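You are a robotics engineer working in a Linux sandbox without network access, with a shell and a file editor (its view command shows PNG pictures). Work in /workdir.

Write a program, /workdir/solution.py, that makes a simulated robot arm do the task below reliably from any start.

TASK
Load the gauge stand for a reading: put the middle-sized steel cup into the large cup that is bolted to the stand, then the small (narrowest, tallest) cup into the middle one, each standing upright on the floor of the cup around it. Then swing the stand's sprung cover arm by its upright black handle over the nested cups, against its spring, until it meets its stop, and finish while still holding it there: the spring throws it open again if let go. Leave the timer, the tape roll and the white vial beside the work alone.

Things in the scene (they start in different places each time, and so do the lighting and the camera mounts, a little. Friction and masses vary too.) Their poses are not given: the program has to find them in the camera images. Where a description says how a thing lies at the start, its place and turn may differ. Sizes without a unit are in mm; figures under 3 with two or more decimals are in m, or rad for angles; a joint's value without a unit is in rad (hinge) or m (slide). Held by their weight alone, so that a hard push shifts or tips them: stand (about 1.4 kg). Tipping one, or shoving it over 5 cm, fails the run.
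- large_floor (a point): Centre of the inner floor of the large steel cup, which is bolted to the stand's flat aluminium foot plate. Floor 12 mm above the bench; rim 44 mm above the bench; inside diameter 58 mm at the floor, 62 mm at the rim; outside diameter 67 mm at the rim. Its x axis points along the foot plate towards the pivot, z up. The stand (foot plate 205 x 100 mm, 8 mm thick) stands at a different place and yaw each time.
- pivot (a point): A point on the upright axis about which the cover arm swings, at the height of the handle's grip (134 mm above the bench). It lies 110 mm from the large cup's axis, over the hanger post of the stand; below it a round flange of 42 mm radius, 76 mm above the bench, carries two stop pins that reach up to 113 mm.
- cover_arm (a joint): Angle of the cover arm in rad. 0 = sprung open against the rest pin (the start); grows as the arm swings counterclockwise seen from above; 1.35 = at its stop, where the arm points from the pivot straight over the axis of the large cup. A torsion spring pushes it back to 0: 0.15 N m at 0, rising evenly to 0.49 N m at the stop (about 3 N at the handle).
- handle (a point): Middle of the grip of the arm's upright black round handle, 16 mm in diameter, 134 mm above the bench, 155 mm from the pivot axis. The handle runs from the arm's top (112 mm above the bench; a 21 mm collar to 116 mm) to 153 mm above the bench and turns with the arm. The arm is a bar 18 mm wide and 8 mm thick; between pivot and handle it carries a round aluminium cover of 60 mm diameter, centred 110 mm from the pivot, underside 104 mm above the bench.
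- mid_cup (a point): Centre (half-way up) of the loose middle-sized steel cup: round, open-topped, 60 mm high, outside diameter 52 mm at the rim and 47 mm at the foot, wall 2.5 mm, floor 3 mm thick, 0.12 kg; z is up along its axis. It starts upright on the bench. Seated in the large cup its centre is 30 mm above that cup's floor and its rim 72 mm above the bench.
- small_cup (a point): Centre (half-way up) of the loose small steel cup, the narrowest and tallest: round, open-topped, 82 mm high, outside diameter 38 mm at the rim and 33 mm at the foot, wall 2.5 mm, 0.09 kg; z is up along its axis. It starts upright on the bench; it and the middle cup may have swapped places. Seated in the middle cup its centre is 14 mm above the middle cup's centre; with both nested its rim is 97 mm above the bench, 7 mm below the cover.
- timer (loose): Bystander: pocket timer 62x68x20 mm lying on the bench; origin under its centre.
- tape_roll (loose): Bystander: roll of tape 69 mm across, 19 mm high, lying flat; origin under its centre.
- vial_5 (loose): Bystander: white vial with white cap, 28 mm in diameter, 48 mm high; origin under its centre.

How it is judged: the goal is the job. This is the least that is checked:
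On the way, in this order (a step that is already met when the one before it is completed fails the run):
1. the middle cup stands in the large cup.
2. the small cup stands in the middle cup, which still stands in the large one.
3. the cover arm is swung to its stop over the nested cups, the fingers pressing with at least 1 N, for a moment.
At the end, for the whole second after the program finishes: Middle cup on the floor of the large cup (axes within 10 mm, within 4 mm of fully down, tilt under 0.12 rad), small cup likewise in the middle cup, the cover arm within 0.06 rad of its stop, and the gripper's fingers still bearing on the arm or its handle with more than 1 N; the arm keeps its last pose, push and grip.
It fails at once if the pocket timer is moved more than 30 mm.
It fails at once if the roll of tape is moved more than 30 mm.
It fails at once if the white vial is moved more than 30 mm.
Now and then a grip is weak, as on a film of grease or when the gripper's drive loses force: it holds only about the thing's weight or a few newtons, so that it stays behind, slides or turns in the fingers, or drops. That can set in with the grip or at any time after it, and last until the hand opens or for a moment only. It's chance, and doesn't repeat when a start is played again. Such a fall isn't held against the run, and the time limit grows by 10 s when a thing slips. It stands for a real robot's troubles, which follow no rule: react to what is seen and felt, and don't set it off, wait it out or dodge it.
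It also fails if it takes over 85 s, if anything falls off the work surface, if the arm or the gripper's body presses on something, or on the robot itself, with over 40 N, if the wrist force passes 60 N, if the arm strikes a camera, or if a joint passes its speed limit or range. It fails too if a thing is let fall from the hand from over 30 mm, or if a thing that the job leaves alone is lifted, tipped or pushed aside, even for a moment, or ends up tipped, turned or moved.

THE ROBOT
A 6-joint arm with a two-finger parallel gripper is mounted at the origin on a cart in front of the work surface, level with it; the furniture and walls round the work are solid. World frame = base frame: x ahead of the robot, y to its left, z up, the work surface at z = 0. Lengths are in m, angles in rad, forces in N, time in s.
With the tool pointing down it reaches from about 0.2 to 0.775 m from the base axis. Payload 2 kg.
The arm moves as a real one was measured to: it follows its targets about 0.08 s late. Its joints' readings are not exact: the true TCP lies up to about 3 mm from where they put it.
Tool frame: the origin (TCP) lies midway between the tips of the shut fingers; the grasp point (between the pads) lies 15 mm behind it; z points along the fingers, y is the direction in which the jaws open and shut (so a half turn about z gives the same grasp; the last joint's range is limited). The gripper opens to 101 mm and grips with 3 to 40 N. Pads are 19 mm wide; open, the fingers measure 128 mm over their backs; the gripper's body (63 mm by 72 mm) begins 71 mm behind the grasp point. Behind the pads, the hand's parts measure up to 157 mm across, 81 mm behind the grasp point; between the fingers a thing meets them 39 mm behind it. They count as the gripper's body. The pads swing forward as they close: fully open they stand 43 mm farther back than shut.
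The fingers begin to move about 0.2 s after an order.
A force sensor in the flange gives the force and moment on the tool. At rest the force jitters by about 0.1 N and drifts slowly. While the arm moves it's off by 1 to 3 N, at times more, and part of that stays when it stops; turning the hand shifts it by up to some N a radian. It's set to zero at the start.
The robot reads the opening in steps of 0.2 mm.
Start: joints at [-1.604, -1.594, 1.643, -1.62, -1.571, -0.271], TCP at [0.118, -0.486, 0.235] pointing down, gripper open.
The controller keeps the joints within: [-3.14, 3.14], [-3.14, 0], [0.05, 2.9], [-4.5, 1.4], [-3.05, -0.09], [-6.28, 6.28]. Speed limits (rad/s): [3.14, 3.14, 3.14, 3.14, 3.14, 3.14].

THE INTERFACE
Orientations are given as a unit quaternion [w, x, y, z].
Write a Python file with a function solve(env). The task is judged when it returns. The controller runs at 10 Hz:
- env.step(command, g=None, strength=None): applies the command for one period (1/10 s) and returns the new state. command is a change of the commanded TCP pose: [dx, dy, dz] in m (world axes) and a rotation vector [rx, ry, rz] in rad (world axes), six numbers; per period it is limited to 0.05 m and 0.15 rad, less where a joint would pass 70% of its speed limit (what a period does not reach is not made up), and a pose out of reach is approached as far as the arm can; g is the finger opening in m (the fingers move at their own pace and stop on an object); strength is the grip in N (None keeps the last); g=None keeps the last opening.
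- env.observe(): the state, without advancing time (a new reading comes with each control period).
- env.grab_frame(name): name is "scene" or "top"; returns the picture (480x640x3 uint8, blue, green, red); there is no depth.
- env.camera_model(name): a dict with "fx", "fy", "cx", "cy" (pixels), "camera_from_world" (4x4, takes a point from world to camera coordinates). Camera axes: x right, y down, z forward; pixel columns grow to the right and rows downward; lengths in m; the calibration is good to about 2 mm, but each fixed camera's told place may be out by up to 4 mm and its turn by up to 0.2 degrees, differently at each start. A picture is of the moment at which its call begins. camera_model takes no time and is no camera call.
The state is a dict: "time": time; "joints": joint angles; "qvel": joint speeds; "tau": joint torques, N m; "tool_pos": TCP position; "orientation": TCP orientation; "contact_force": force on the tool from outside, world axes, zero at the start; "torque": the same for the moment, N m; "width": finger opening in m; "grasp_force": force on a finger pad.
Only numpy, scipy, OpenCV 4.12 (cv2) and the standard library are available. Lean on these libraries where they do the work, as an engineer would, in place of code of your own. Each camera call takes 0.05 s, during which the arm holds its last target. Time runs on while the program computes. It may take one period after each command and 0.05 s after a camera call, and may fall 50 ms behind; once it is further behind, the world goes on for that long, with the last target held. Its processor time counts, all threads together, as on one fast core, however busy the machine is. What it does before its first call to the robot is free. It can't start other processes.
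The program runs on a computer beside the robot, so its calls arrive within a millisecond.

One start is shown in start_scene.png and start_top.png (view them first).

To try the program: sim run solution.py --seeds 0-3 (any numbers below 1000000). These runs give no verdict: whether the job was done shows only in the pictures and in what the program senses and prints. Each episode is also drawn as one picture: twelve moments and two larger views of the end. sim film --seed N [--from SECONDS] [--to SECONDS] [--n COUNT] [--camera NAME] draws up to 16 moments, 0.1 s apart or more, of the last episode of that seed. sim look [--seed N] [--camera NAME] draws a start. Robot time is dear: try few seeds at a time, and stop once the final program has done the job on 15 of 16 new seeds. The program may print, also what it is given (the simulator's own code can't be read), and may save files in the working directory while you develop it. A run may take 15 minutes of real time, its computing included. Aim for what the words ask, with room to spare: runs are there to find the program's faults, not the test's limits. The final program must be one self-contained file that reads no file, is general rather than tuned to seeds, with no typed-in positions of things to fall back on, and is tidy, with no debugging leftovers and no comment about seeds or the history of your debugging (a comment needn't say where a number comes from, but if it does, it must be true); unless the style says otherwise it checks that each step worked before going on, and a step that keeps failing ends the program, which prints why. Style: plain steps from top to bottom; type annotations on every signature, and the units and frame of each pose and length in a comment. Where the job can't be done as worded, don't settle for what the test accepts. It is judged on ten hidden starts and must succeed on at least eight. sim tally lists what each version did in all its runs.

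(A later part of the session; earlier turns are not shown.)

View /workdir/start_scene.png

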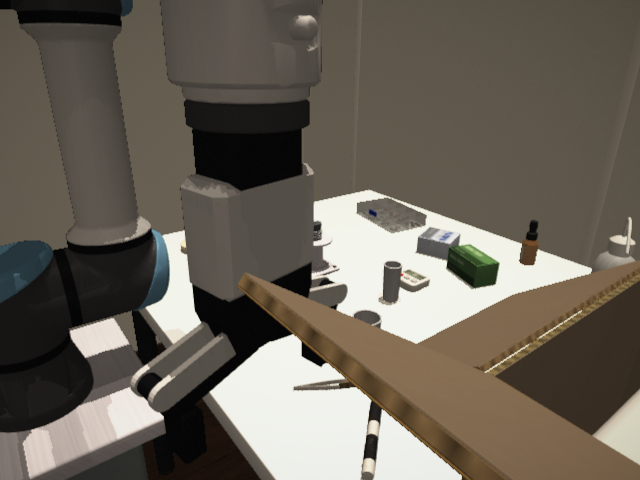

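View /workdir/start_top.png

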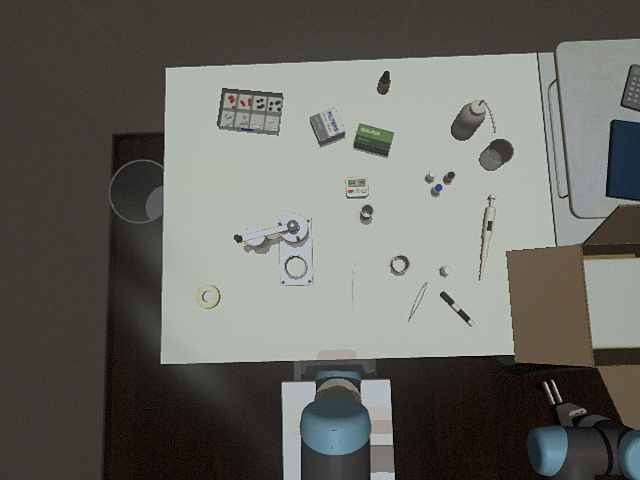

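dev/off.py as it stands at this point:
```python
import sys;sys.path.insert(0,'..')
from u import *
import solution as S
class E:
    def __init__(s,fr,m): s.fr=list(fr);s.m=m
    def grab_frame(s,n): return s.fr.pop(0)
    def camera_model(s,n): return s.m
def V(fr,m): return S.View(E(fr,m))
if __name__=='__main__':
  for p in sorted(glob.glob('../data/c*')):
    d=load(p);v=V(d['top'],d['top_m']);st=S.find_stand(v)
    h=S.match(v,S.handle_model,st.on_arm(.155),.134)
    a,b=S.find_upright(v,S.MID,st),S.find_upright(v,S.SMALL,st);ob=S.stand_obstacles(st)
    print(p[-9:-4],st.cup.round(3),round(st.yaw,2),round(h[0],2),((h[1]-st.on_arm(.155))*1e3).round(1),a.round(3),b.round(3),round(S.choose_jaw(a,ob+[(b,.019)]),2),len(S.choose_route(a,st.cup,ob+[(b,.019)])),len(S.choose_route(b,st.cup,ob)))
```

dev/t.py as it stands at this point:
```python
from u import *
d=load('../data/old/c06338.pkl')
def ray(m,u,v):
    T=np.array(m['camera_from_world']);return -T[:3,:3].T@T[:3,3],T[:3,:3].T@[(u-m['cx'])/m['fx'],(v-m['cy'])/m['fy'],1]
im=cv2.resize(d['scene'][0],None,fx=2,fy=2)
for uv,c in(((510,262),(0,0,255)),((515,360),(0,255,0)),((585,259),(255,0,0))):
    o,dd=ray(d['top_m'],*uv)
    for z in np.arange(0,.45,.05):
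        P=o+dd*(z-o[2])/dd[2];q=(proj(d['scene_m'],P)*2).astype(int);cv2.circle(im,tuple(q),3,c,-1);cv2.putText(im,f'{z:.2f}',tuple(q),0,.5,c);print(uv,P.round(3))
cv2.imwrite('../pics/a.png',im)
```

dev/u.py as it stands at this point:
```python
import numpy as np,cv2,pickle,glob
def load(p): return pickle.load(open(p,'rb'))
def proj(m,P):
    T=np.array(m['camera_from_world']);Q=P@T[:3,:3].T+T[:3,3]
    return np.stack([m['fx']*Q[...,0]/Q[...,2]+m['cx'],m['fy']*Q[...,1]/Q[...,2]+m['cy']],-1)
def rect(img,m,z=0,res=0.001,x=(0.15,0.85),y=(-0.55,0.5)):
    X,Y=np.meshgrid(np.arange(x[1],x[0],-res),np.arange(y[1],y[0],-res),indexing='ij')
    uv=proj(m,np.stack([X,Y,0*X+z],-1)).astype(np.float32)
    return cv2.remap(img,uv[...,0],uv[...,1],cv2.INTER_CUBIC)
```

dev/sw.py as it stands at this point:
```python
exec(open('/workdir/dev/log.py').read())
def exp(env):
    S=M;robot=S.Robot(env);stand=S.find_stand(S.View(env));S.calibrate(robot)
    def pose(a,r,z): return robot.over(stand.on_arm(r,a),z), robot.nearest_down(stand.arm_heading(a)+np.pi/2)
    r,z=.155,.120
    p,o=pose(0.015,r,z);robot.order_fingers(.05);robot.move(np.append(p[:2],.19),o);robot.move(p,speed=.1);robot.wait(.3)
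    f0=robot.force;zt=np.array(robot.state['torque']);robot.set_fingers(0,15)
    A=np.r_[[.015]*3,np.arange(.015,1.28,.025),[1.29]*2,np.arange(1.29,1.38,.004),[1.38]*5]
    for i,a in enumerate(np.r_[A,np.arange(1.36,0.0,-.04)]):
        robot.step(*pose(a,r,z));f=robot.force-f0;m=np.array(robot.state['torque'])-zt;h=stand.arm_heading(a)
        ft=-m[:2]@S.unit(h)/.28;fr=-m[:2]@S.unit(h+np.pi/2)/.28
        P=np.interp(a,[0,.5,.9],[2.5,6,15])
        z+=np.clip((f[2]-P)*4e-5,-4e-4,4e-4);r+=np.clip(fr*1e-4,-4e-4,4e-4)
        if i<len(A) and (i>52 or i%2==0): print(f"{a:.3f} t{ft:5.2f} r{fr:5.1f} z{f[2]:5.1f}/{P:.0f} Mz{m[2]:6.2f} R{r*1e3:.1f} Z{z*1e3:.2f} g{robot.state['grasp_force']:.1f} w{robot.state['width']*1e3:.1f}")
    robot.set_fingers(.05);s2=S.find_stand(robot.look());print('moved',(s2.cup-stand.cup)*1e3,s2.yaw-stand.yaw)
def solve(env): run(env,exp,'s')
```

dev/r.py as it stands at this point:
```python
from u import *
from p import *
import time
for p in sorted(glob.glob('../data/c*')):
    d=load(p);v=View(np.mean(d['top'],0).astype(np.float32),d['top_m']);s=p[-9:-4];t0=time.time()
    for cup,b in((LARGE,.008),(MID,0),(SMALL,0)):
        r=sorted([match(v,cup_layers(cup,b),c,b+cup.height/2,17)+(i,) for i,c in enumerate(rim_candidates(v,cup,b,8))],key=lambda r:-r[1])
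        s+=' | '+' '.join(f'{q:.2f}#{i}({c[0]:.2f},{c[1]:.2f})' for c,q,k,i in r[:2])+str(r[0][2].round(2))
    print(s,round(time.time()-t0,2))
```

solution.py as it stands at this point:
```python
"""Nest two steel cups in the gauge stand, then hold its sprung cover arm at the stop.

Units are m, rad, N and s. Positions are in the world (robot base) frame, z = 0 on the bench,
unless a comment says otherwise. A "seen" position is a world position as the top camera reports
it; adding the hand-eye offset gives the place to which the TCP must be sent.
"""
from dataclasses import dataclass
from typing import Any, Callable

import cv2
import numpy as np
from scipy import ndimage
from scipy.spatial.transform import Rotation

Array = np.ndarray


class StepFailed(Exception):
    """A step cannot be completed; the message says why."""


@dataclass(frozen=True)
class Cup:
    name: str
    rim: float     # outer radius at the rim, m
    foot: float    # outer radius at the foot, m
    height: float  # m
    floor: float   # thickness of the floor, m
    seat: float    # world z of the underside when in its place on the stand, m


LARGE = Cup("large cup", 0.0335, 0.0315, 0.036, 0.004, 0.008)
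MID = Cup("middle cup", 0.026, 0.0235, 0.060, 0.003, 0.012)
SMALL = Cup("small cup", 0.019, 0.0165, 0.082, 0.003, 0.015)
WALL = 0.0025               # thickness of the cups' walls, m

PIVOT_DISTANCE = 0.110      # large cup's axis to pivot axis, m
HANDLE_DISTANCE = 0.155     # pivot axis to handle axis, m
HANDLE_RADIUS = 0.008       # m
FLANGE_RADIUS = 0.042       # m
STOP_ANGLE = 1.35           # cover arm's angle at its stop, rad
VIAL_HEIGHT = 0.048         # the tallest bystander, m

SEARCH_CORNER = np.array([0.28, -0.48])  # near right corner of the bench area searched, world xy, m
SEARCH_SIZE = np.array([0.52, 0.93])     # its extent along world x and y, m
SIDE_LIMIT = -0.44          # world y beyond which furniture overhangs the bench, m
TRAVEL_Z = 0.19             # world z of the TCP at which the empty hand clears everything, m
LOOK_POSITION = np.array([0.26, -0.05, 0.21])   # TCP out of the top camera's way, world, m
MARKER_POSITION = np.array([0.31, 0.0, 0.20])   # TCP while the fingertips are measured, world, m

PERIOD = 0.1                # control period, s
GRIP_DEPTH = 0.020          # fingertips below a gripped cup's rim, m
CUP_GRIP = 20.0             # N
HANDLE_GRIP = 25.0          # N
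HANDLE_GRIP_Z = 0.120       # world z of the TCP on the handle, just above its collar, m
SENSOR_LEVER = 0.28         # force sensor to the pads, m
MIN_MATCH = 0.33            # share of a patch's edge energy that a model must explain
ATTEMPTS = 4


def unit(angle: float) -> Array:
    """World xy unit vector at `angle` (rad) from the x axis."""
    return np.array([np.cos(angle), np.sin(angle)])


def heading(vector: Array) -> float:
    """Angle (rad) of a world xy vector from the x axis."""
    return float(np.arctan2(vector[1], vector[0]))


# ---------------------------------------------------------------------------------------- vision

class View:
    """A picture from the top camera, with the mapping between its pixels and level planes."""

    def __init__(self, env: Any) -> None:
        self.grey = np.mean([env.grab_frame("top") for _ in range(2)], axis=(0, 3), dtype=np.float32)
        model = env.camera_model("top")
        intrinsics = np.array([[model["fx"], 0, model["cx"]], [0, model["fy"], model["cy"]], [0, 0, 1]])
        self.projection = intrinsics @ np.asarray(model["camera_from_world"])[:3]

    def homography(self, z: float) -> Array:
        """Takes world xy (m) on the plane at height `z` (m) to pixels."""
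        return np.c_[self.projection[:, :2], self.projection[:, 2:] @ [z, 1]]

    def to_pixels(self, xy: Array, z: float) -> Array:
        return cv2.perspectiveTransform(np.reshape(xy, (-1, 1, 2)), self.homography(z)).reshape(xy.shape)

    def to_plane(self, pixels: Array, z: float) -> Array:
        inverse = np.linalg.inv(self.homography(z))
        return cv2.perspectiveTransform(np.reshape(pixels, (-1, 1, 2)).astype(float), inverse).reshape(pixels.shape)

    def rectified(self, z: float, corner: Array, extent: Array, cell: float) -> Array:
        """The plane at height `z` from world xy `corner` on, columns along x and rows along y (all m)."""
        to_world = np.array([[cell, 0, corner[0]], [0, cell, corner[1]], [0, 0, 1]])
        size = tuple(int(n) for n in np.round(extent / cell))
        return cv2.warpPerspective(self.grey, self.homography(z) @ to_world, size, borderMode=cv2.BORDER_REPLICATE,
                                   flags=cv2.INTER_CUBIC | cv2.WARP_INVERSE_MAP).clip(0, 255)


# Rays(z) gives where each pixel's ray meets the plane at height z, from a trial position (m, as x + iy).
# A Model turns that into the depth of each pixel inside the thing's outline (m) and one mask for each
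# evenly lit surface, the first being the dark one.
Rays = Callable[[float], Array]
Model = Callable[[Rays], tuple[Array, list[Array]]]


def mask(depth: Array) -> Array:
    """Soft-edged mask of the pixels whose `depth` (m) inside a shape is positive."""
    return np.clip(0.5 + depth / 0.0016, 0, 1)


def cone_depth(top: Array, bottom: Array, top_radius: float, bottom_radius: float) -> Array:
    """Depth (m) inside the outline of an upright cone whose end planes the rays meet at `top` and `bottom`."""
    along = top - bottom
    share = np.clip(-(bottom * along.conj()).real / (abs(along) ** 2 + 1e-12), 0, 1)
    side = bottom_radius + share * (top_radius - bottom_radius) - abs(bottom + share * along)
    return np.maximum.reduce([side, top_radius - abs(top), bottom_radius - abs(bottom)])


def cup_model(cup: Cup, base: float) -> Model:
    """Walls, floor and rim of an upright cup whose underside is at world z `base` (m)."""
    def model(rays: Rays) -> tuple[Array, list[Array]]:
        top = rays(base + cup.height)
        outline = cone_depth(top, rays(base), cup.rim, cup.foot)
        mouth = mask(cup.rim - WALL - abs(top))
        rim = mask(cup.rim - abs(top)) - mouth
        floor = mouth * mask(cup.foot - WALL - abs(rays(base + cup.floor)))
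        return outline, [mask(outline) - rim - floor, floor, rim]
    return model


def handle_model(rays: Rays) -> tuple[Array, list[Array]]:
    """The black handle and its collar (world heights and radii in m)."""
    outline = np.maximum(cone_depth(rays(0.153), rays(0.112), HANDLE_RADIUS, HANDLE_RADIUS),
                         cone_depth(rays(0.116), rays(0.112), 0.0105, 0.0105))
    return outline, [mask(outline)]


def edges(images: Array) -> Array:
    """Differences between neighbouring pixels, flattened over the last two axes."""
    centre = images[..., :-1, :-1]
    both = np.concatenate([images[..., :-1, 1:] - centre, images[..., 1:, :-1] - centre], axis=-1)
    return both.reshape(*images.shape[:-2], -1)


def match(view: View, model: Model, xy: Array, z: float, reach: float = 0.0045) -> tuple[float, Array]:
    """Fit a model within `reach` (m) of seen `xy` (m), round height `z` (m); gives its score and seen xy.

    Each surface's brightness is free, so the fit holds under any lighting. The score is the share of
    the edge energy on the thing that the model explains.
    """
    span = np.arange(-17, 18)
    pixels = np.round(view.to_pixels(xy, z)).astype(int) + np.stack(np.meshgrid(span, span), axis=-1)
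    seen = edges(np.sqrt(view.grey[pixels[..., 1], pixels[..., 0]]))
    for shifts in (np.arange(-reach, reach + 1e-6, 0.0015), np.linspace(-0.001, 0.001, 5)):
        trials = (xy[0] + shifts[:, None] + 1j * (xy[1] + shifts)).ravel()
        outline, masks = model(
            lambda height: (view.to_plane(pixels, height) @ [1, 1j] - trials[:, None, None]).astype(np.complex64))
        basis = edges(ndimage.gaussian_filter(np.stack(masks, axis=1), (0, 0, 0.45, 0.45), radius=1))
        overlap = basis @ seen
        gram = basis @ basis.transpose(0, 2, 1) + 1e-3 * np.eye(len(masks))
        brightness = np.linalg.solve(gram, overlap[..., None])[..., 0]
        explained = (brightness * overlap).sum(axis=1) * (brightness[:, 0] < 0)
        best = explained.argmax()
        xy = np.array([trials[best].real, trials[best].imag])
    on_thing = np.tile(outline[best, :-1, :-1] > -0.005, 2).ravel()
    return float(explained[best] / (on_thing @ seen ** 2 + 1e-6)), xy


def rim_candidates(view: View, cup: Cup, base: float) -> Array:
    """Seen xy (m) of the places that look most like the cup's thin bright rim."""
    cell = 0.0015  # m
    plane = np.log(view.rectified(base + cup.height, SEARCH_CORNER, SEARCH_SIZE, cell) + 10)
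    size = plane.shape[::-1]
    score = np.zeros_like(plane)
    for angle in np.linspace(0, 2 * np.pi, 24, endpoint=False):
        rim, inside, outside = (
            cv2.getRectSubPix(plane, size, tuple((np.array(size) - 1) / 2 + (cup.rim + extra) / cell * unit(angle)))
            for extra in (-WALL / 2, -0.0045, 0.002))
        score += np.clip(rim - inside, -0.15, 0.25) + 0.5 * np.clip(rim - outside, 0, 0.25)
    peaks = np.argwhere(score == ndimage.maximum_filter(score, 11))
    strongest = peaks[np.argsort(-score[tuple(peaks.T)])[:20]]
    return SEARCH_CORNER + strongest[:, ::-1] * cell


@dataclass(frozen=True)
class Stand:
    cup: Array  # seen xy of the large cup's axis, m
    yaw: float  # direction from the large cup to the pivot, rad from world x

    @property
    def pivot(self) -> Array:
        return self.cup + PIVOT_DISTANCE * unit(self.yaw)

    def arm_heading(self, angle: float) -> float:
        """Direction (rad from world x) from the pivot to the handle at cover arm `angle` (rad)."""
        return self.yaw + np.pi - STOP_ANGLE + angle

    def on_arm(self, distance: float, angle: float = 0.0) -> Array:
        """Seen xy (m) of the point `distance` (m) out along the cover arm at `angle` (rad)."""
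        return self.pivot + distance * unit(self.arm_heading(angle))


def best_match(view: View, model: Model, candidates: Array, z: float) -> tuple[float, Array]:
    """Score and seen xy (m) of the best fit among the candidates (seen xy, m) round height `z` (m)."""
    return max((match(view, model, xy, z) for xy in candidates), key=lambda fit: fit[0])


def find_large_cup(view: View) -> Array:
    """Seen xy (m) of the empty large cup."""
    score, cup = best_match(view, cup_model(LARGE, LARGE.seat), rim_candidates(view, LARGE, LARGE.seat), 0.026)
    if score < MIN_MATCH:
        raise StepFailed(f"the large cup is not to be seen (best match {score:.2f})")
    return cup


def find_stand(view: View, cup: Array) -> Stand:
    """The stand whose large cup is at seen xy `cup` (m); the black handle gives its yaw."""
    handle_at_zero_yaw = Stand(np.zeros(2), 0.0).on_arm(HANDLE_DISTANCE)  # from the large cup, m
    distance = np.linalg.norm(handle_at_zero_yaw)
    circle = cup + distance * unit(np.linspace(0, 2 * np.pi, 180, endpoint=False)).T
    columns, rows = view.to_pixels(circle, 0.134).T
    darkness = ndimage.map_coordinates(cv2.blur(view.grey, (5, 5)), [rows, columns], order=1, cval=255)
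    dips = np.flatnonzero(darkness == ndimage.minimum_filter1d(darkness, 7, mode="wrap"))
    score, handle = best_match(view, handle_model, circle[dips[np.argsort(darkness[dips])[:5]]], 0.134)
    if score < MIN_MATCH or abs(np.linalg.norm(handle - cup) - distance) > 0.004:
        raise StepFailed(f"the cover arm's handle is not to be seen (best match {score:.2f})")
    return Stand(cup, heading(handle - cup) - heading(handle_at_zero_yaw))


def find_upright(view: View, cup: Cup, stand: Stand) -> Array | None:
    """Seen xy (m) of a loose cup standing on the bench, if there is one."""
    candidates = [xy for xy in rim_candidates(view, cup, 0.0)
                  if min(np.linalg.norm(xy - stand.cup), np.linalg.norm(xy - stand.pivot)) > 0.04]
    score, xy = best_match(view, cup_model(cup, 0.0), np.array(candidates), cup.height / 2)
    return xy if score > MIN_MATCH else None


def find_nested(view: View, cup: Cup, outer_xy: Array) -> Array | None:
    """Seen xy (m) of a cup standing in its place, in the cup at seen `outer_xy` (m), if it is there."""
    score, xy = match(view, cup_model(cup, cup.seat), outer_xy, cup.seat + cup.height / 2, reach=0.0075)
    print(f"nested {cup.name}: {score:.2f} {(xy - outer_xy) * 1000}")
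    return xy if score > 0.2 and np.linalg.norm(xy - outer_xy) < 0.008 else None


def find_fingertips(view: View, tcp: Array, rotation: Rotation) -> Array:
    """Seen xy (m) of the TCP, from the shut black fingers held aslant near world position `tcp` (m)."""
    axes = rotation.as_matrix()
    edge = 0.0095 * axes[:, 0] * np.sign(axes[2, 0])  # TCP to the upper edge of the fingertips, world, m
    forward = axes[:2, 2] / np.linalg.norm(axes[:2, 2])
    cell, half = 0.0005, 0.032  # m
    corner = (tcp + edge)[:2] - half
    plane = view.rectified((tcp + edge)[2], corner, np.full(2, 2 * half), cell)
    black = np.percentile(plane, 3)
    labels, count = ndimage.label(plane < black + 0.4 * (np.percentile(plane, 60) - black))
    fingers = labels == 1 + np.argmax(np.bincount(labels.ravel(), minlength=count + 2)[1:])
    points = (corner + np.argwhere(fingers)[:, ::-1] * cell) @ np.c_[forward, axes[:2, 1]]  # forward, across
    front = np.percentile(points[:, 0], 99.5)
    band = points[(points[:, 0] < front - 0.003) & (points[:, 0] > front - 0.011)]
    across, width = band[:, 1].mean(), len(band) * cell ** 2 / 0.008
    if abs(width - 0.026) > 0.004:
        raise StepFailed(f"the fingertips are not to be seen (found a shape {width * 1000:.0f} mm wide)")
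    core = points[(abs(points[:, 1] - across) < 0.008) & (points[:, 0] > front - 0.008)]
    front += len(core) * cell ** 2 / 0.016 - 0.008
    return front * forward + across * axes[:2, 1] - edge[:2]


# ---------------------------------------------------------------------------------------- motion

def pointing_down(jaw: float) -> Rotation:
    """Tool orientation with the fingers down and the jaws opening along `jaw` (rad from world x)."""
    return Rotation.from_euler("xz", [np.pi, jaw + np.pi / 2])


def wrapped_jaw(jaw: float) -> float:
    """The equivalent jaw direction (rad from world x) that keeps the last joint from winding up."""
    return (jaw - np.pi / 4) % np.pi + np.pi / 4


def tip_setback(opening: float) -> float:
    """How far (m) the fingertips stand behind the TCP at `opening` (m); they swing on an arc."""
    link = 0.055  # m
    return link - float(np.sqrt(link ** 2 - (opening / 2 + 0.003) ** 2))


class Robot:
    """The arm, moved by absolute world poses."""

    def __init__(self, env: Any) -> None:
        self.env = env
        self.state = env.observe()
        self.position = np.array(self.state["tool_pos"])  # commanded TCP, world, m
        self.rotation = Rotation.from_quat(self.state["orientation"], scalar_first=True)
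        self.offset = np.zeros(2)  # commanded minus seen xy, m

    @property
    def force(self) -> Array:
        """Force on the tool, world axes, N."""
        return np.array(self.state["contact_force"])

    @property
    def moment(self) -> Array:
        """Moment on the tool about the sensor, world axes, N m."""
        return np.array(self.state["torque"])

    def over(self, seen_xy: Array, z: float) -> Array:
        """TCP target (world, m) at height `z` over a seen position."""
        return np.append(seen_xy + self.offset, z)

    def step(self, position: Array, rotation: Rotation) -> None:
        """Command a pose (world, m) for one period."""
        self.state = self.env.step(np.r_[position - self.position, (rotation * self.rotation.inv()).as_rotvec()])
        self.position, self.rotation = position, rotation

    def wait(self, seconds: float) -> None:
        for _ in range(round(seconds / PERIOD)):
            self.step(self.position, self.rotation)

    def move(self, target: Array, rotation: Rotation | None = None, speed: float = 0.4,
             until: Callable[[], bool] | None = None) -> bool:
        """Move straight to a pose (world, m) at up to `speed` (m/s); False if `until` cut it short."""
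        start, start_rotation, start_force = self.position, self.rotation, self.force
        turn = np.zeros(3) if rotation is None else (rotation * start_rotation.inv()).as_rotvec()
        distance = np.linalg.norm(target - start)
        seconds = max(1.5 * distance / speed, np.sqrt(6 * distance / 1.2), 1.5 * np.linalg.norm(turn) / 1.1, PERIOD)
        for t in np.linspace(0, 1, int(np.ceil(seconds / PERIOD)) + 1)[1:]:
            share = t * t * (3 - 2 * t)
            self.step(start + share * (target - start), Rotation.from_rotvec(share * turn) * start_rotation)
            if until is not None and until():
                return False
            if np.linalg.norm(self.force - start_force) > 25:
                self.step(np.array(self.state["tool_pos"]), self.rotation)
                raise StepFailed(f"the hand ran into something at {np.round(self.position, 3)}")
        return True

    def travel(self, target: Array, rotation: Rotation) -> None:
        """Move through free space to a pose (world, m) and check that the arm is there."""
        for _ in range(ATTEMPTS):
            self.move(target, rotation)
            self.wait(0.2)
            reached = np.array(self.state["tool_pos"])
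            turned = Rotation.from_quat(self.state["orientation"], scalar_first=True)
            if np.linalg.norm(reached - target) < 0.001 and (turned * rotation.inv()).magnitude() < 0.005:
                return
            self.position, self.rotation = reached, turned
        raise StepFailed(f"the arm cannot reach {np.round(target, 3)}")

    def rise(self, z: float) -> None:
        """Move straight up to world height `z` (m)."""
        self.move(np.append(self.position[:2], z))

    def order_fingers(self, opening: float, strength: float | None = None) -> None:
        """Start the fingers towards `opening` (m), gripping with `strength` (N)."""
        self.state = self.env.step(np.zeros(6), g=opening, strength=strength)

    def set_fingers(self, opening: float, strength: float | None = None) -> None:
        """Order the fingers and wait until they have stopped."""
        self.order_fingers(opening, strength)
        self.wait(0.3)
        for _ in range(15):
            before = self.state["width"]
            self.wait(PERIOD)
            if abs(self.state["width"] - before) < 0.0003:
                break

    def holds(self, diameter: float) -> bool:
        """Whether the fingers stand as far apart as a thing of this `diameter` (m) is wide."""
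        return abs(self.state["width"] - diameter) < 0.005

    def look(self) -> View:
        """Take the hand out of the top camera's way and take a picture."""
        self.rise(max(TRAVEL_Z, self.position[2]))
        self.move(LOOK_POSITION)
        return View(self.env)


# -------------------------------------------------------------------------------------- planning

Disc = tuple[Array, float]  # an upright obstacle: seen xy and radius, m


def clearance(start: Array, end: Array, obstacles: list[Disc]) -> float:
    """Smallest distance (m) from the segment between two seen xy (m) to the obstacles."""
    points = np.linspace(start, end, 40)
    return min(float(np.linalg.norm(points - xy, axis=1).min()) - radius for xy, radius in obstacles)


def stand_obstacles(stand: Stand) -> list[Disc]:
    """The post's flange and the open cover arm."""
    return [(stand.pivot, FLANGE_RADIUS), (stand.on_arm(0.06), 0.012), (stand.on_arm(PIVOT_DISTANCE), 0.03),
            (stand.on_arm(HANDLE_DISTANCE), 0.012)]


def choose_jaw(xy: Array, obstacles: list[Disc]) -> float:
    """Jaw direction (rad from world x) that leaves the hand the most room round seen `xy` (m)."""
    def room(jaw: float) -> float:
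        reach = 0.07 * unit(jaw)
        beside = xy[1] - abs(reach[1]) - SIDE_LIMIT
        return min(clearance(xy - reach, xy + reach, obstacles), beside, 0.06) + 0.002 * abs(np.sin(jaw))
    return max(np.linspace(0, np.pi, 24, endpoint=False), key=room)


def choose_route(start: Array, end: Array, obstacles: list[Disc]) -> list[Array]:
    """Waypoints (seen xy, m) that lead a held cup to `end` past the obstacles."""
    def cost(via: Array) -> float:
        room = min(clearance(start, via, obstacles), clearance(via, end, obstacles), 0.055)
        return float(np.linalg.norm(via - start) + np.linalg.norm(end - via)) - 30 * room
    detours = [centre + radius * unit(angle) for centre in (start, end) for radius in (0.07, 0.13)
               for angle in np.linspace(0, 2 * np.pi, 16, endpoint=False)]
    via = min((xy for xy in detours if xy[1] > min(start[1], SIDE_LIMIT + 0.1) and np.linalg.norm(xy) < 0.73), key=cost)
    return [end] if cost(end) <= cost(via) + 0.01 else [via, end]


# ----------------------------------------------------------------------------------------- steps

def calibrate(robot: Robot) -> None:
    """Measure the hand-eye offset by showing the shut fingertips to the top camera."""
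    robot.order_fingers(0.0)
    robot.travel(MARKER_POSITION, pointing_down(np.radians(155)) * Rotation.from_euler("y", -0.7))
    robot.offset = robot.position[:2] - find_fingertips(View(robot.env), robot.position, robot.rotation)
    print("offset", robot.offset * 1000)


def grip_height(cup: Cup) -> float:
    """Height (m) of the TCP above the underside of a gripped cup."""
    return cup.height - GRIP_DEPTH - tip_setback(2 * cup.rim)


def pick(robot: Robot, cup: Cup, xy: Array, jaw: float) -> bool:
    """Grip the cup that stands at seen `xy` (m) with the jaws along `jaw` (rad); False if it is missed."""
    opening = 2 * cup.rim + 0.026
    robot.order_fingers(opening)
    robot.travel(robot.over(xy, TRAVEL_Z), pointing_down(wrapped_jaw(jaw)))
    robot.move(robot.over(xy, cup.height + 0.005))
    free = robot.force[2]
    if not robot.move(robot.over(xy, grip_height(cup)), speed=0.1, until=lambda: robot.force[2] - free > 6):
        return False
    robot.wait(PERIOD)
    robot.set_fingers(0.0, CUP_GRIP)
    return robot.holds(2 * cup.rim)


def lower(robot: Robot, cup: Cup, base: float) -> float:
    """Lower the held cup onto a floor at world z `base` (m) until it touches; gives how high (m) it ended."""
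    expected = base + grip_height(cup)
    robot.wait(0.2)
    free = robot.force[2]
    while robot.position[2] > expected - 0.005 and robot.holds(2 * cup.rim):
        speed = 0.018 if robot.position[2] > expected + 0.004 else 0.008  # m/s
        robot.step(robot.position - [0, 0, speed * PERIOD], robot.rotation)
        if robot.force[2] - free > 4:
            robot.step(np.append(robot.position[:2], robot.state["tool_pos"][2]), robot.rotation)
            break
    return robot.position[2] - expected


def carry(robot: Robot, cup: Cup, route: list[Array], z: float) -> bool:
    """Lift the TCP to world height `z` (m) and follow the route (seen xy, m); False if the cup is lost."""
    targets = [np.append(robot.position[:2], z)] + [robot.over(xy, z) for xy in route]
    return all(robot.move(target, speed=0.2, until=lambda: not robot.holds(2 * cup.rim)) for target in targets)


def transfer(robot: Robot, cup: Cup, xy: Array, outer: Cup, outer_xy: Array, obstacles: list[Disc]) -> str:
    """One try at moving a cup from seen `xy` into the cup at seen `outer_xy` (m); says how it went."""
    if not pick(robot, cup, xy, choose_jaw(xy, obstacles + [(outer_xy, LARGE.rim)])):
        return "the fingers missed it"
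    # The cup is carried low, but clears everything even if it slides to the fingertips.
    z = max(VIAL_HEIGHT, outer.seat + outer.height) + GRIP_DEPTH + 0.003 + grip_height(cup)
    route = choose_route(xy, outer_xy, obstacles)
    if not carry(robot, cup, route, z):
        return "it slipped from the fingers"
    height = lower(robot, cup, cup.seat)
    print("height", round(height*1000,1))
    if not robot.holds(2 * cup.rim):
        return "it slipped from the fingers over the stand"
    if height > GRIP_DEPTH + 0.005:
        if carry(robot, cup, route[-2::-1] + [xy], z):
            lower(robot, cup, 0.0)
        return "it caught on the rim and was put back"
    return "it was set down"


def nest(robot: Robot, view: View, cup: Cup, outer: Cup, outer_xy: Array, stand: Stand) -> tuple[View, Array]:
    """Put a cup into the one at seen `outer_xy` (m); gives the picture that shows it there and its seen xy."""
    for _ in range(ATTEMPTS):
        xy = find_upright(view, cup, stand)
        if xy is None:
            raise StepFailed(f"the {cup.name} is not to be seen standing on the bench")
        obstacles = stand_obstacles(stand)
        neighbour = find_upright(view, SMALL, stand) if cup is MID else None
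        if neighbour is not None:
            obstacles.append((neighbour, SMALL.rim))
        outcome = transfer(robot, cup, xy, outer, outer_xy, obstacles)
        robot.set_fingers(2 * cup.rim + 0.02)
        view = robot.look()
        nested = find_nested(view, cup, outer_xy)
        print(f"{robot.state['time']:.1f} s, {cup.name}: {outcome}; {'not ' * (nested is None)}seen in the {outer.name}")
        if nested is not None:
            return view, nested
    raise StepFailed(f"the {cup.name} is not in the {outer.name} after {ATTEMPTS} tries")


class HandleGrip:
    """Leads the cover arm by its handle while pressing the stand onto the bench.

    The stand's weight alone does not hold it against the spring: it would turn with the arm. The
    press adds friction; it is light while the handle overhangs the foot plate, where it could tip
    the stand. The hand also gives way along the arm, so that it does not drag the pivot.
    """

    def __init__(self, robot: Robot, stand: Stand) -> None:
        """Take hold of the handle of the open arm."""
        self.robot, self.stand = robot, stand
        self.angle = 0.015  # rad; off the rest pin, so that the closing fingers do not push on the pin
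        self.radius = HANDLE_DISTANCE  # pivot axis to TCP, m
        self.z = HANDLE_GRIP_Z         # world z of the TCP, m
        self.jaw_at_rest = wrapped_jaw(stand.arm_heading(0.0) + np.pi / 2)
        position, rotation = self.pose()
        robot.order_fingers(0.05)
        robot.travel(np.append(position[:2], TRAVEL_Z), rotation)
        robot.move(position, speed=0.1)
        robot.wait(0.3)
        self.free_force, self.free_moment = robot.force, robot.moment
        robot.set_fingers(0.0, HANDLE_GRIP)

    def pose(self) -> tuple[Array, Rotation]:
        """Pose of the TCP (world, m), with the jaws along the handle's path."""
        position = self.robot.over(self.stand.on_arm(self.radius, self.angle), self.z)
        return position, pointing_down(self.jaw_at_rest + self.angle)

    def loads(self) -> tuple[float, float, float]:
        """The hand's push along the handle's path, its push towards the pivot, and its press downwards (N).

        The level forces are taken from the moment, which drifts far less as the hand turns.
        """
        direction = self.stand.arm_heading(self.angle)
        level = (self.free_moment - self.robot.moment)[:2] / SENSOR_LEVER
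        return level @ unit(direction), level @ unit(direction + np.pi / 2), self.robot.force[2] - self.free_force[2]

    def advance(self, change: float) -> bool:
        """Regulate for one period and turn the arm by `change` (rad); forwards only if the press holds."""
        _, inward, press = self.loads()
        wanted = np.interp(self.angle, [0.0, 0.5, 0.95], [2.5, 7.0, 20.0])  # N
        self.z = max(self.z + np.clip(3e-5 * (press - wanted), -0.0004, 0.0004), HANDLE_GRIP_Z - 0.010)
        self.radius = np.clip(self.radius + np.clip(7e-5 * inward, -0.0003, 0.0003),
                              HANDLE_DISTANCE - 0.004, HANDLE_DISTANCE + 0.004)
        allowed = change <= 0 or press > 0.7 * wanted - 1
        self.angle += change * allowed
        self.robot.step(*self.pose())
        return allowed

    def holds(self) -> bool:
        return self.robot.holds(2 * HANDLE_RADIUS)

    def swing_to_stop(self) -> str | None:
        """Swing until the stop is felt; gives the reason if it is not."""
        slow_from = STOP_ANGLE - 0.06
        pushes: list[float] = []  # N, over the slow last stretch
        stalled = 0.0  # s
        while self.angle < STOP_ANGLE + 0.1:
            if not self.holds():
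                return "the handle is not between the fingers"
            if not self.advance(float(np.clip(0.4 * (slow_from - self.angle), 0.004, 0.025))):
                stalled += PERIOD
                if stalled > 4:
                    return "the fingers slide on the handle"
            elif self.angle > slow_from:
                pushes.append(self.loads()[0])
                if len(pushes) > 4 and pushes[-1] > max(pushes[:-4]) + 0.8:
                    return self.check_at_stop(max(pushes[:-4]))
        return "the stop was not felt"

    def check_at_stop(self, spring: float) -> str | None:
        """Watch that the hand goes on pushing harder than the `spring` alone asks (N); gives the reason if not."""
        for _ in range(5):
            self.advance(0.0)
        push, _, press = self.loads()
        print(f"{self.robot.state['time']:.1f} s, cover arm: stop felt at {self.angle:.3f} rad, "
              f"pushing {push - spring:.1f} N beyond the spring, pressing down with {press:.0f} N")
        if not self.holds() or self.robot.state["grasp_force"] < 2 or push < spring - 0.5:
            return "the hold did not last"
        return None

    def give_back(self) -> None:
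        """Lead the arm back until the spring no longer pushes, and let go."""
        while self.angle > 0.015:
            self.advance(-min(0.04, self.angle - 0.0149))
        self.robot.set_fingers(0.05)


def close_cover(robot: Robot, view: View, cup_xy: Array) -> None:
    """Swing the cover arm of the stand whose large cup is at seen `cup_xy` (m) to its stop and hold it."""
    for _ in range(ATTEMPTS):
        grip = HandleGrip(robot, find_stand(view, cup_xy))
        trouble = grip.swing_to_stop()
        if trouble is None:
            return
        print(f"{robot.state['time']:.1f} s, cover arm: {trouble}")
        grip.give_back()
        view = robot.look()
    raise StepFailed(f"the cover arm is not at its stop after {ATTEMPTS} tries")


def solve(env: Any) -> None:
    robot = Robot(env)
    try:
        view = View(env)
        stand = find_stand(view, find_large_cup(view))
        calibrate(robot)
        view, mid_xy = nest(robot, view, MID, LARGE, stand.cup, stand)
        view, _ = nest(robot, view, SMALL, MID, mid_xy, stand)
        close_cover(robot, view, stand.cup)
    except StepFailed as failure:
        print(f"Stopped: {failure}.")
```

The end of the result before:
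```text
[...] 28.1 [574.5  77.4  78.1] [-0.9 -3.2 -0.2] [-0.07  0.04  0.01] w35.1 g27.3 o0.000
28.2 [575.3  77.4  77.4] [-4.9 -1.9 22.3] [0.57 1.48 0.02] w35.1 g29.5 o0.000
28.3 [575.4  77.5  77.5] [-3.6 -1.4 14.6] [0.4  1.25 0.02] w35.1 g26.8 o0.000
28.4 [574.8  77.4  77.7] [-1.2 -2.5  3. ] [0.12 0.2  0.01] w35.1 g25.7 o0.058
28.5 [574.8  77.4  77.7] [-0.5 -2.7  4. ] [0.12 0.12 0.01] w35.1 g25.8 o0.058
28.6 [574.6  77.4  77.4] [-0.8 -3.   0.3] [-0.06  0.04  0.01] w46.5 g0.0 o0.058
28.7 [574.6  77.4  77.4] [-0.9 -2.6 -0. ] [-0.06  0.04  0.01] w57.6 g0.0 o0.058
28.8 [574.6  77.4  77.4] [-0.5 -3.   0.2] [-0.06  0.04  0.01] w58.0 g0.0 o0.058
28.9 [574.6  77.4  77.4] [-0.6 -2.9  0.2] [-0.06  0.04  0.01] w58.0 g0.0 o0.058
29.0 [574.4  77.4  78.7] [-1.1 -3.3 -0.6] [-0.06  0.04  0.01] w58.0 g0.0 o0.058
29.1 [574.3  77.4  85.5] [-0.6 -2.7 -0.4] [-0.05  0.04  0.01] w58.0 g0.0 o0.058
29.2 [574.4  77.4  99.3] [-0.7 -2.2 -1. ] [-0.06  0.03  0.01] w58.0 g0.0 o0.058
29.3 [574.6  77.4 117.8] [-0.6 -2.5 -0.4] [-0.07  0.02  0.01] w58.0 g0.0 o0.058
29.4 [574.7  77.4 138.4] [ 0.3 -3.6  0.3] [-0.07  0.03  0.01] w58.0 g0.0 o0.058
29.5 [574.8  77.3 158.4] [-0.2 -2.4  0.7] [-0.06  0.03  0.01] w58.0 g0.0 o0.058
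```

```bash
cd /workdir/dev; cat > t.py <<'E'
from off import *
np.set_printoptions(precision=1,suppress=True)
for k in '34272 71849 92720 82788 79284 89132 48303 62666'.split():
    d=load(f'../data/runs/r{k}.pkl');m=d['top_m'];fr=[f[2] for f in d['fr']]
    v=V(fr[:2],m);st=S.find_stand(v,S.find_large_cup(v));s=d['fr'][2][0]
    off=s['tool_pos'][:2]-S.find_fingertips(V(fr[2:4],m),np.array(s['tool_pos']),S.Rotation.from_quat(s['orientation'],scalar_first=True))
    st2=S.find_stand(V(fr[-2:],m),st.cup);P=np.array(d['st'][-1]['tool_pos'])
    i=max(i for i,s in enumerate(d['st']) if s['g']>0);a,b=d['st'][i],d['st'][i+7]
    t0=-(np.array(b['torque'])-a['torque'])[:2]@S.unit(st.arm_heading(0))/.28
    print(k,off*1e3,'dR',round(np.linalg.norm(P[:2]-off-st2.pivot)*1e3-155,1),'z',round(P[2]*1e3,1),'t0',round(t0,1),'dyaw',round(st2.yaw-st.yaw,3))
E
python3 t.py; cd ..; cat > dev/drop.py <<'E'
exec(open('/workdir/dev/log.py').read())
# fault injection: open the hand in mid-carry
class D:
    def __init__(s,e,which,delay): s.e=e;s.n=0;s.t=None;s.which=which;s.delay=delay;s.k=0
    def __getattr__(s,n): return getattr(s.e,n)
    def step(s,c,g=None,strength=None):
        if g==0 and strength==M.CUP_GRIP:
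            s.n+=1
            if s.n==s.which: s.t=0;s.w=None
        elif s.t is not None:
            s.t+=1
            if s.t==s.delay: g=s.e.observe()['width']+.003;print('inject at',s.e.observe()['time'],s.e.observe()['tool_pos'])
            if s.t==s.delay+2: g=0.0;s.t=None
        return s.e.step(c,g=g,strength=strength)
def solve(env):
    k=int(abs(env.camera_model('top')['camera_from_world'][0][3])*1e7)%100000
    which,delay=PLAN[k]
    M.close_cover=lambda *a:None
    run(env,lambda w:M.solve(D(w,which,delay)),'d')
PLAN={4401:(1,18),45536:(2,20),72136:(2,26),86452:(1,28)}
E
rm data/runs/s*; sim run dev/drop.py --seeds 9-12
```

```text
34272 [ 5.3 -4. ] dR 0.4 z 120.2 t0 1.1 dyaw 0.0
71849 [-0.5 -0.4] dR 3.0 z 120.1 t0 0.6 dyaw 0.0
92720 [1.7 4. ] dR 1.0 z 120.0 t0 1.2 dyaw 0.0
82788 [ 6.  -1.1] dR 0.5 z 120.1 t0 1.1 dyaw 0.0
79284 [ 3. -0.] dR -0.0 z 120.0 t0 1.1 dyaw 0.0
89132 [2.3 2. ] dR 2.7 z 120.1 t0 1.2 dyaw 0.0
48303 [ 1.1 -0.1] dR 2.9 z 120.0 t0 1.2 dyaw 0.0
62666 [3.6 1.3] dR 1.8 z 119.9 t0 1.2 dyaw 0.0
seed 9: ran (40.56 s, 0.66 s of it while the program computed)
  peaks (forces smoothed over 0.04 s; joint_speed as a share of its limit): {'wrist_N': 10.76, 'joint_speed': 0.62}
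  printed:
    log 4401
    offset [-2.71  -1.561]
    inject at 8.1667 [0.498 0.02  0.103]
    nested middle cup: 0.13 [-3.   1.5]
    11.5 s, middle cup: it slipped from the fingers; not seen in the large cup
    height 0.2
    nested middle cup: 0.43 [ 1.5 -1.5]
    23.6 s, middle cup: it was set down; seen in the large cup
    height 0.3
    nested small cup: 0.40 [ 1.  -0.5]
    39.2 s, small cup: it was set down; seen in the middle cup
seed 10: ran (24.79 s, 0.59 s of it while the program computed)
  peaks (forces smoothed over 0.04 s; joint_speed as a share of its limit): {'wrist_N': 7.45, 'joint_speed': 0.57}
  printed:
    log 45536
    offset [ 2.067 -1.182]
    height 0.6
    nested middle cup: 0.37 [ 0.5 -0.5]
    15.6 s, middle cup: it was set down; seen in the large cup
    inject at 20.4833 [ 0.418 -0.125  0.152]
    nested small cup: 0.12 [-1.5  6. ]
    23.3 s, small cup: it slipped from the fingers; not seen in the middle cup
    Stopped: the small cup is not to be seen standing on the bench.
seed 11: ran (27.52 s, 0.62 s of it while the program computed)
  peaks (forces smoothed over 0.04 s; joint_speed as a share of its limit): {'wrist_N': 15.96, 'joint_speed': 0.52}
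  printed:
    log 72136
    offset [7.743 1.733]
    height 0.3
    nested middle cup: 0.46 [0. 0.]
    16.0 s, middle cup: it was set down; seen in the large cup
    inject at 23.0 [ 0.528 -0.263  0.152]
    nested small cup: 0.13 [2.  0.5]
    26.0 s, small cup: it slipped from the fingers; not seen in the middle cup
    Stopped: the small cup is not to be seen standing on the bench.
seed 12: ran (13.92 s, 0.53 s of it while the program computed)
  peaks (forces smoothed over 0.04 s; joint_speed as a share of its limit): {'wrist_N': 6.21, 'joint_speed': 0.58}
  printed:
    log 86452
    offset [ 2.476 -2.845]
    inject at 9.2167 [ 0.541 -0.013  0.103]
    nested middle cup: 0.08 [7.5 5.5]
    12.4 s, middle cup: it slipped from the fingers; not seen in the large cup
    Stopped: the middle cup is not to be seen standing on the bench.
seed 9 drawn, picture: /workdir/pics/film_65_9.png
seed 10 drawn, picture: /workdir/pics/film_65_10.png
seed 11 drawn, picture: /workdir/pics/film_65_11.png
seed 12 drawn, picture: /workdir/pics/film_65_12.png
4 run
```

```bash
cd /workdir/dev; cat > last.py <<'E'
from u import *
import sys
o=[]
for k in sys.argv[1:]:
    k,i=(k.split(':')+['-1'])[:2];d=load(f'../data/runs/{k}.pkl');a=d['fr'][int(i)][2]
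    o.append(cv2.resize(a[150:350,200:500],None,fx=3,fy=3,interpolation=0))
if len(o)%2:o.append(o[0]*0)
cv2.imwrite('../pics/a.png',np.vstack([np.hstack(o[i:i+2]) for i in range(0,len(o),2)]))
E
python3 last.py d04401:5 d45536 d72136 d86452; cd ..; sim film --seed 10 --from 20.6 --to 21.7 --n 12 --camera scene
```

View /workdir/pics/a.png

```text
picture: /workdir/pics/part_3_10.png
```

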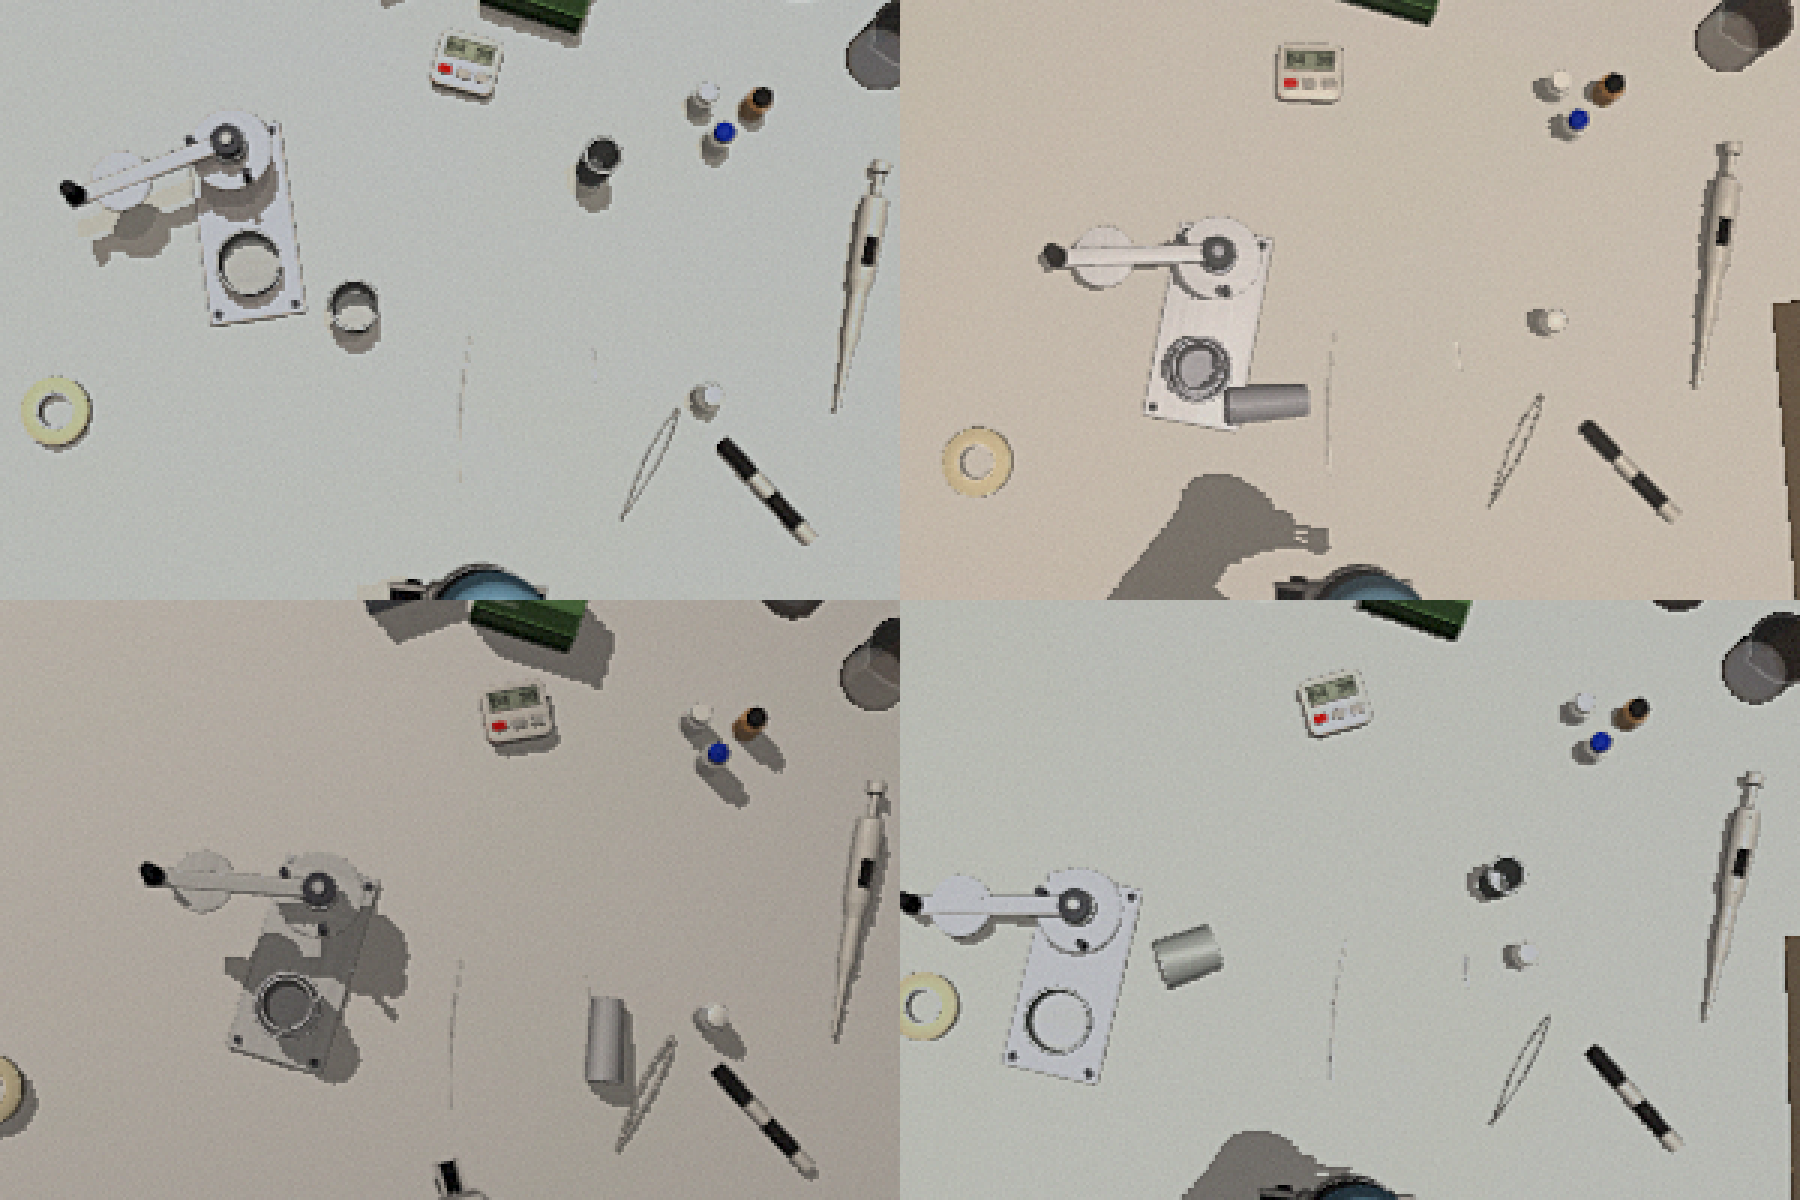

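```bash
cd /workdir; python3 - <<'E'
s=open('solution.py').read()
def rep(a,b):
    global s
    assert s.count(a)==1,a
    s=s.replace(a,b)
def between(a,b,new):
    global s
    i=s.index(a);j=s.index(b,i);s=s[:i]+new+s[j:]
rep("SEARCH_CORNER = np.array([0.28, -0.48])","SEARCH_CORNER = np.array([0.23, -0.48])")
rep("SEARCH_SIZE = np.array([0.52, 0.93])","SEARCH_SIZE = np.array([0.57, 0.93])")
rep("LOOK_POSITION = np.array([0.26, -0.05, 0.21]) ","LOOK_POSITION = np.array([0.22, -0.17, 0.22]) ")
rep("\nPERIOD = 0.1","RIGHTING_PLACE = np.array([0.28, -0.03])        # where a fallen cup is stood up, world xy, m\n\nPERIOD = 0.1")
rep("span = np.arange(-17, 18)","span = np.arange(-19, 20)")
rep('''def handle_model''','''def lying_model(cup: Cup, mouth: float) -> Model:
    """Shaded side and end face of a cup lying on the bench, its mouth towards `mouth` (rad from world x)."""
    def model(rays: Rays) -> tuple[Array, list[Array]]:
        turn = np.complex64(np.exp(-1j * mouth))
        centre = rays(cup.radius) * turn  # along the axis + i across it, m
        slant = ((rays(cup.radius + 0.01) * turn - centre) / 0.01).real
        radius = cup.radius + (cup.rim - cup.foot) * centre.real / cup.height
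        across = np.clip(centre.imag / radius, -1, 1)
        up = np.sqrt(1 - across ** 2)
        width, shift = radius - abs(centre.imag), slant * radius * up
        outline = np.minimum(width, cup.height / 2 + abs(shift) - abs(centre.real))
        side = mask(np.minimum(width, cup.height / 2 - abs(centre.real + shift)))
        shading = [up, up ** 6, across, across * up ** 4]
        return outline, [side, mask(outline) - side] + [side * term for term in shading]
    return model


def handle_model''')
rep('''    seat: float    # world z of the underside when in its place on the stand, m
''','''    seat: float    # world z of the underside when in its place on the stand, m

    @property
    def radius(self) -> float:
        """Outer radius half-way up, m."""
        return (self.rim + self.foot) / 2
''')
rep('''def find_fingertips''','''def lying_candidates(view: View, cup: Cup) -> list[tuple[Array, float]]:
    """Seen xy (m) and axis direction (rad from world x) of the best outlines of a lying cup's size."""
    cell = 0.002  # m
    plane = np.log(view.rectified(cup.radius, SEARCH_CORNER, SEARCH_SIZE, cell) + 10)
    gradient = np.stack([cv2.Sobel(plane, cv2.CV_32F, 1, 0), cv2.Sobel(plane, cv2.CV_32F, 0, 1)], axis=-1) / 8
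    grid = np.stack(np.meshgrid(*[np.arange(-25, 26) * cell] * 2), axis=-1)

    def mean_over(values: Array, region: Array) -> Array:
        return cv2.filter2D(np.minimum(abs(values), 0.08).astype(np.float32), -1, region / region.sum())

    angles = np.linspace(0, np.pi, 24, endpoint=False)
    scores = []
    for angle in angles:
        axis, normal = unit(angle), unit(angle + np.pi / 2)
        along, across = grid @ axis, grid @ normal
        inner_length, inner_width = abs(along) < cup.height / 2 - 0.008, abs(across) < cup.radius - 0.004
        sides = [mean_over(gradient @ normal, inner_length & (abs(across - sign * cup.radius) < cell))
                 for sign in (-1, 1)]
        ends = [mean_over(gradient @ axis, inner_width & (abs(along - sign * cup.height / 2) < cell))
                for sign in (-1, 1)]
        scores.append(np.minimum(*sides) + np.minimum(*ends) - 3 * mean_over(gradient @ axis, inner_length & inner_width))
    score, best_angle = np.max(scores, axis=0), angles[np.argmax(scores, axis=0)]
    return [(SEARCH_CORNER + peak[::-1] * cell, best_angle[tuple(peak)]) for peak in strongest_peaks(score, 6)]


def fit_lying(view: View, cup: Cup, xy: Array, directions: Array) -> tuple[float, Array, float]:
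    """Score, seen xy (m) and direction of the mouth (rad from world x) that fit best near seen `xy` (m)."""
    fits = [(*match(view, lying_model(cup, mouth), xy, cup.radius, reach=0.003), mouth) for mouth in directions]
    return max(fits, key=lambda fit: fit[0])


def find_lying(view: View, cup: Cup) -> tuple[Array, float] | None:
    """Seen xy (m) and direction of the mouth (rad from world x) of a cup lying on its side, if there is one."""
    _, xy, axis = max((fit_lying(view, cup, xy, axis + np.array([-0.04, 0.04, np.pi - 0.04, np.pi + 0.04]))
                       for xy, axis in lying_candidates(view, cup)), key=lambda fit: fit[0])
    turns = axis + np.linspace(-0.08, 0.08, 9)
    score, xy, mouth = fit_lying(view, cup, xy, np.r_[turns, turns + np.pi])
    print("lying", cup.name, score, xy, mouth, fit_lying(view, cup, xy, mouth + np.pi + np.linspace(-0.04, 0.04, 5))[0])
    return (xy, mouth) if score > MIN_MATCH else None


def find_fingertips''')
between('''    peaks = np.argwhere(score ==''','@dataclass(frozen=True)\nclass Stand','''    return SEARCH_CORNER + strongest_peaks(score, 20)[:, ::-1] * cell


''')
rep('''def rim_candidates''','''def strongest_peaks(score: Array, count: int) -> Array:
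    """Row and column of the highest local maxima."""
    peaks = np.argwhere(score == ndimage.maximum_filter(score, 11))
    return peaks[np.argsort(-score[tuple(peaks.T)])[:count]]


def rim_candidates''')
open('solution.py','w').write(s)
E
cd dev; cat > t.py <<'E'
from off import *
import time
np.set_printoptions(precision=3,suppress=True)
for k,c in(('d45536',S.SMALL),('d72136',S.SMALL),('d86452',S.MID)):
    d=load(f'../data/runs/{k}.pkl');v=V([f[2] for f in d['fr'][-2:]],d['top_m']);t=time.time();S.find_lying(v,c);print(time.time()-t,S.lying_candidates(v,c)[:2])
for p in sorted(glob.glob('../data/c*'))[::3]:
    d=load(p);v=V(d['top'],d['top_m'])
    for c in(S.MID,S.SMALL): S.find_lying(v,c)
for p in sorted(glob.glob('../data/runs/r*')):
    d=load(p);fr=[f[2] for f in d['fr']];c=S.find_large_cup(V(fr,d['top_m']))
    for i in(4,6):
        sc,xy=S.match(V(fr[i:],d['top_m']),S.cup_model(S.LARGE,.008),c,.026,.0075);print(round(sc,2),(xy-c)*1e3,end=' ')
    print()
E
OMP_NUM_THREADS=1 python3 t.py
```

```text
lying small cup 0.561473935373816 [0.429 0.007] 1.6307963267948966 0.4197496946070123
1.0455281734466553 [(array([0.428, 0.002]), np.float64(1.5707963267948966)), (array([ 0.798, -0.358]), np.float64(0.0))]
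lying small cup 0.7035835461033845 [ 0.417 -0.212] 3.061592653589793 0.47126024586745047
1.1167325973510742 [(array([ 0.418, -0.214]), np.float64(0.0)), (array([ 0.23 , -0.096]), np.float64(1.7016960206944711))]
lying middle cup 0.6186508681202117 [0.479 0.093] 1.9434954084936205 0.4307625933164028
1.0164055824279785 [(array([0.48 , 0.092]), np.float64(1.9634954084936205)), (array([0.408, 0.22 ]), np.float64(0.0))]
lying middle cup 0.34047406615714904 [ 0.474 -0.031] 9.413878266869805 0.30163326704505544
lying small cup 0.19895440153588975 [ 0.484 -0.478] 4.59238898038469 0.18530141376788564
lying middle cup 0.48023362626259936 [ 0.522 -0.47 ] 2.970692959690218 0.35509785334606564
lying small cup 0.22170147484245825 [0.616 0.042] -0.019999999999999997 0.20015407692390585
lying middle cup 0.30738433005294435 [ 0.386 -0.219] 5.8504862254808625 0.27736094324966915
lying small cup 0.17517471555075068 [ 0.8   -0.365] -0.019999999999999997 0.0723646748194229
lying middle cup 0.23516727697709658 [ 0.493 -0.482] 4.692388980384689 0.03413944827253057
lying small cup 0.19739968537040234 [0.46  0.285] 2.26529479629277 0.17916027006076857
lying middle cup 0.2831744625320665 [ 0.564 -0.429] 6.192285613280012 0.2921872852462533
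lying small cup 0.18054298806438596 [ 0.796 -0.373] -0.019999999999999997 0.16200688332768215
lying middle cup 0.30287855954916015 [ 0.559 -0.426] 6.192285613280012 0.304452258875058
lying small cup 0.13159178872915403 [ 0.451 -0.477] 4.69238898038469 0.11313581977077004
lying middle cup 0.19819170302062245 [0.494 0.356] 2.737993877991494 0.19735732191279645
lying small cup 0.280248518022522 [0.455 0.312] 1.7525957145940458 0.21460367628731322
lying middle cup 0.13555507768551242 [ 0.66  -0.315] 0.1617993877991494 0.119856223375185
lying small cup 0.17911748780915626 [ 0.457 -0.475] 4.59238898038469 0.17093837661468353
lying middle cup 0.20713385053990208 [ 0.399 -0.176] 3.9269908169872414 0.17371935317981638
lying small cup 0.24428581860341336 [ 0.519 -0.384] 3.8669908169872413 0.2157334516536729
lying middle cup 0.43314568227001216 [ 0.544 -0.476] 3.061592653589793 0.3246062071553939
lying small cup 0.3196428441835354 [0.659 0.018] 3.4433920413889427 0.3021581631957503
lying middle cup 0.3378841596861581 [ 0.452 -0.03 ] 4.541489286485115 0.30444688801643305
lying small cup 0.1450961924439619 [0.569 0.122] 8.739379797371932 0.1396304443373333
lying middle cup 0.21612936598285293 [0.572 0.088] 3.7160911230876668 0.23571439916192924
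lying small cup 0.18517270410319409 [0.485 0.058] 1.6107963267948966 0.16923626564415803
lying middle cup 0.2973584702912888 [ 0.556 -0.476] 3.141592653589793 0.18683261950149446
lying small cup 0.1530942448387653 [0.568 0.212] 4.621489286485115 0.1425173288871216
lying middle cup 0.378503303743828 [ 0.456 -0.029] 6.252285613280011 0.28314159226555785
lying small cup 0.13758019487961431 [ 0.56  -0.172] 5.386887449882563 0.11459281609076838
0.13 [-2.5 -6. ] 0.11 [-1.  -3.5] 
0.13 [0. 0.] 0.1 [0. 0.] 
0.14 [-0.5  1. ] 0.07 [-5.5  1. ] 
0.13 [ 0.  -0.5] 0.09 [ 0.  -0.5] 
0.13 [ 0.  -0.5] 0.09 [ 0.  -0.5] 
0.11 [0.5 0. ] 0.08 [0.5 0. ] 
0.1 [0. 0.] 0.08 [0. 0.] 
0.17 [0. 0.] 0.15 [0. 0.] 
0.11 [0.  0.5] 0.09 [0.  0.5]
```

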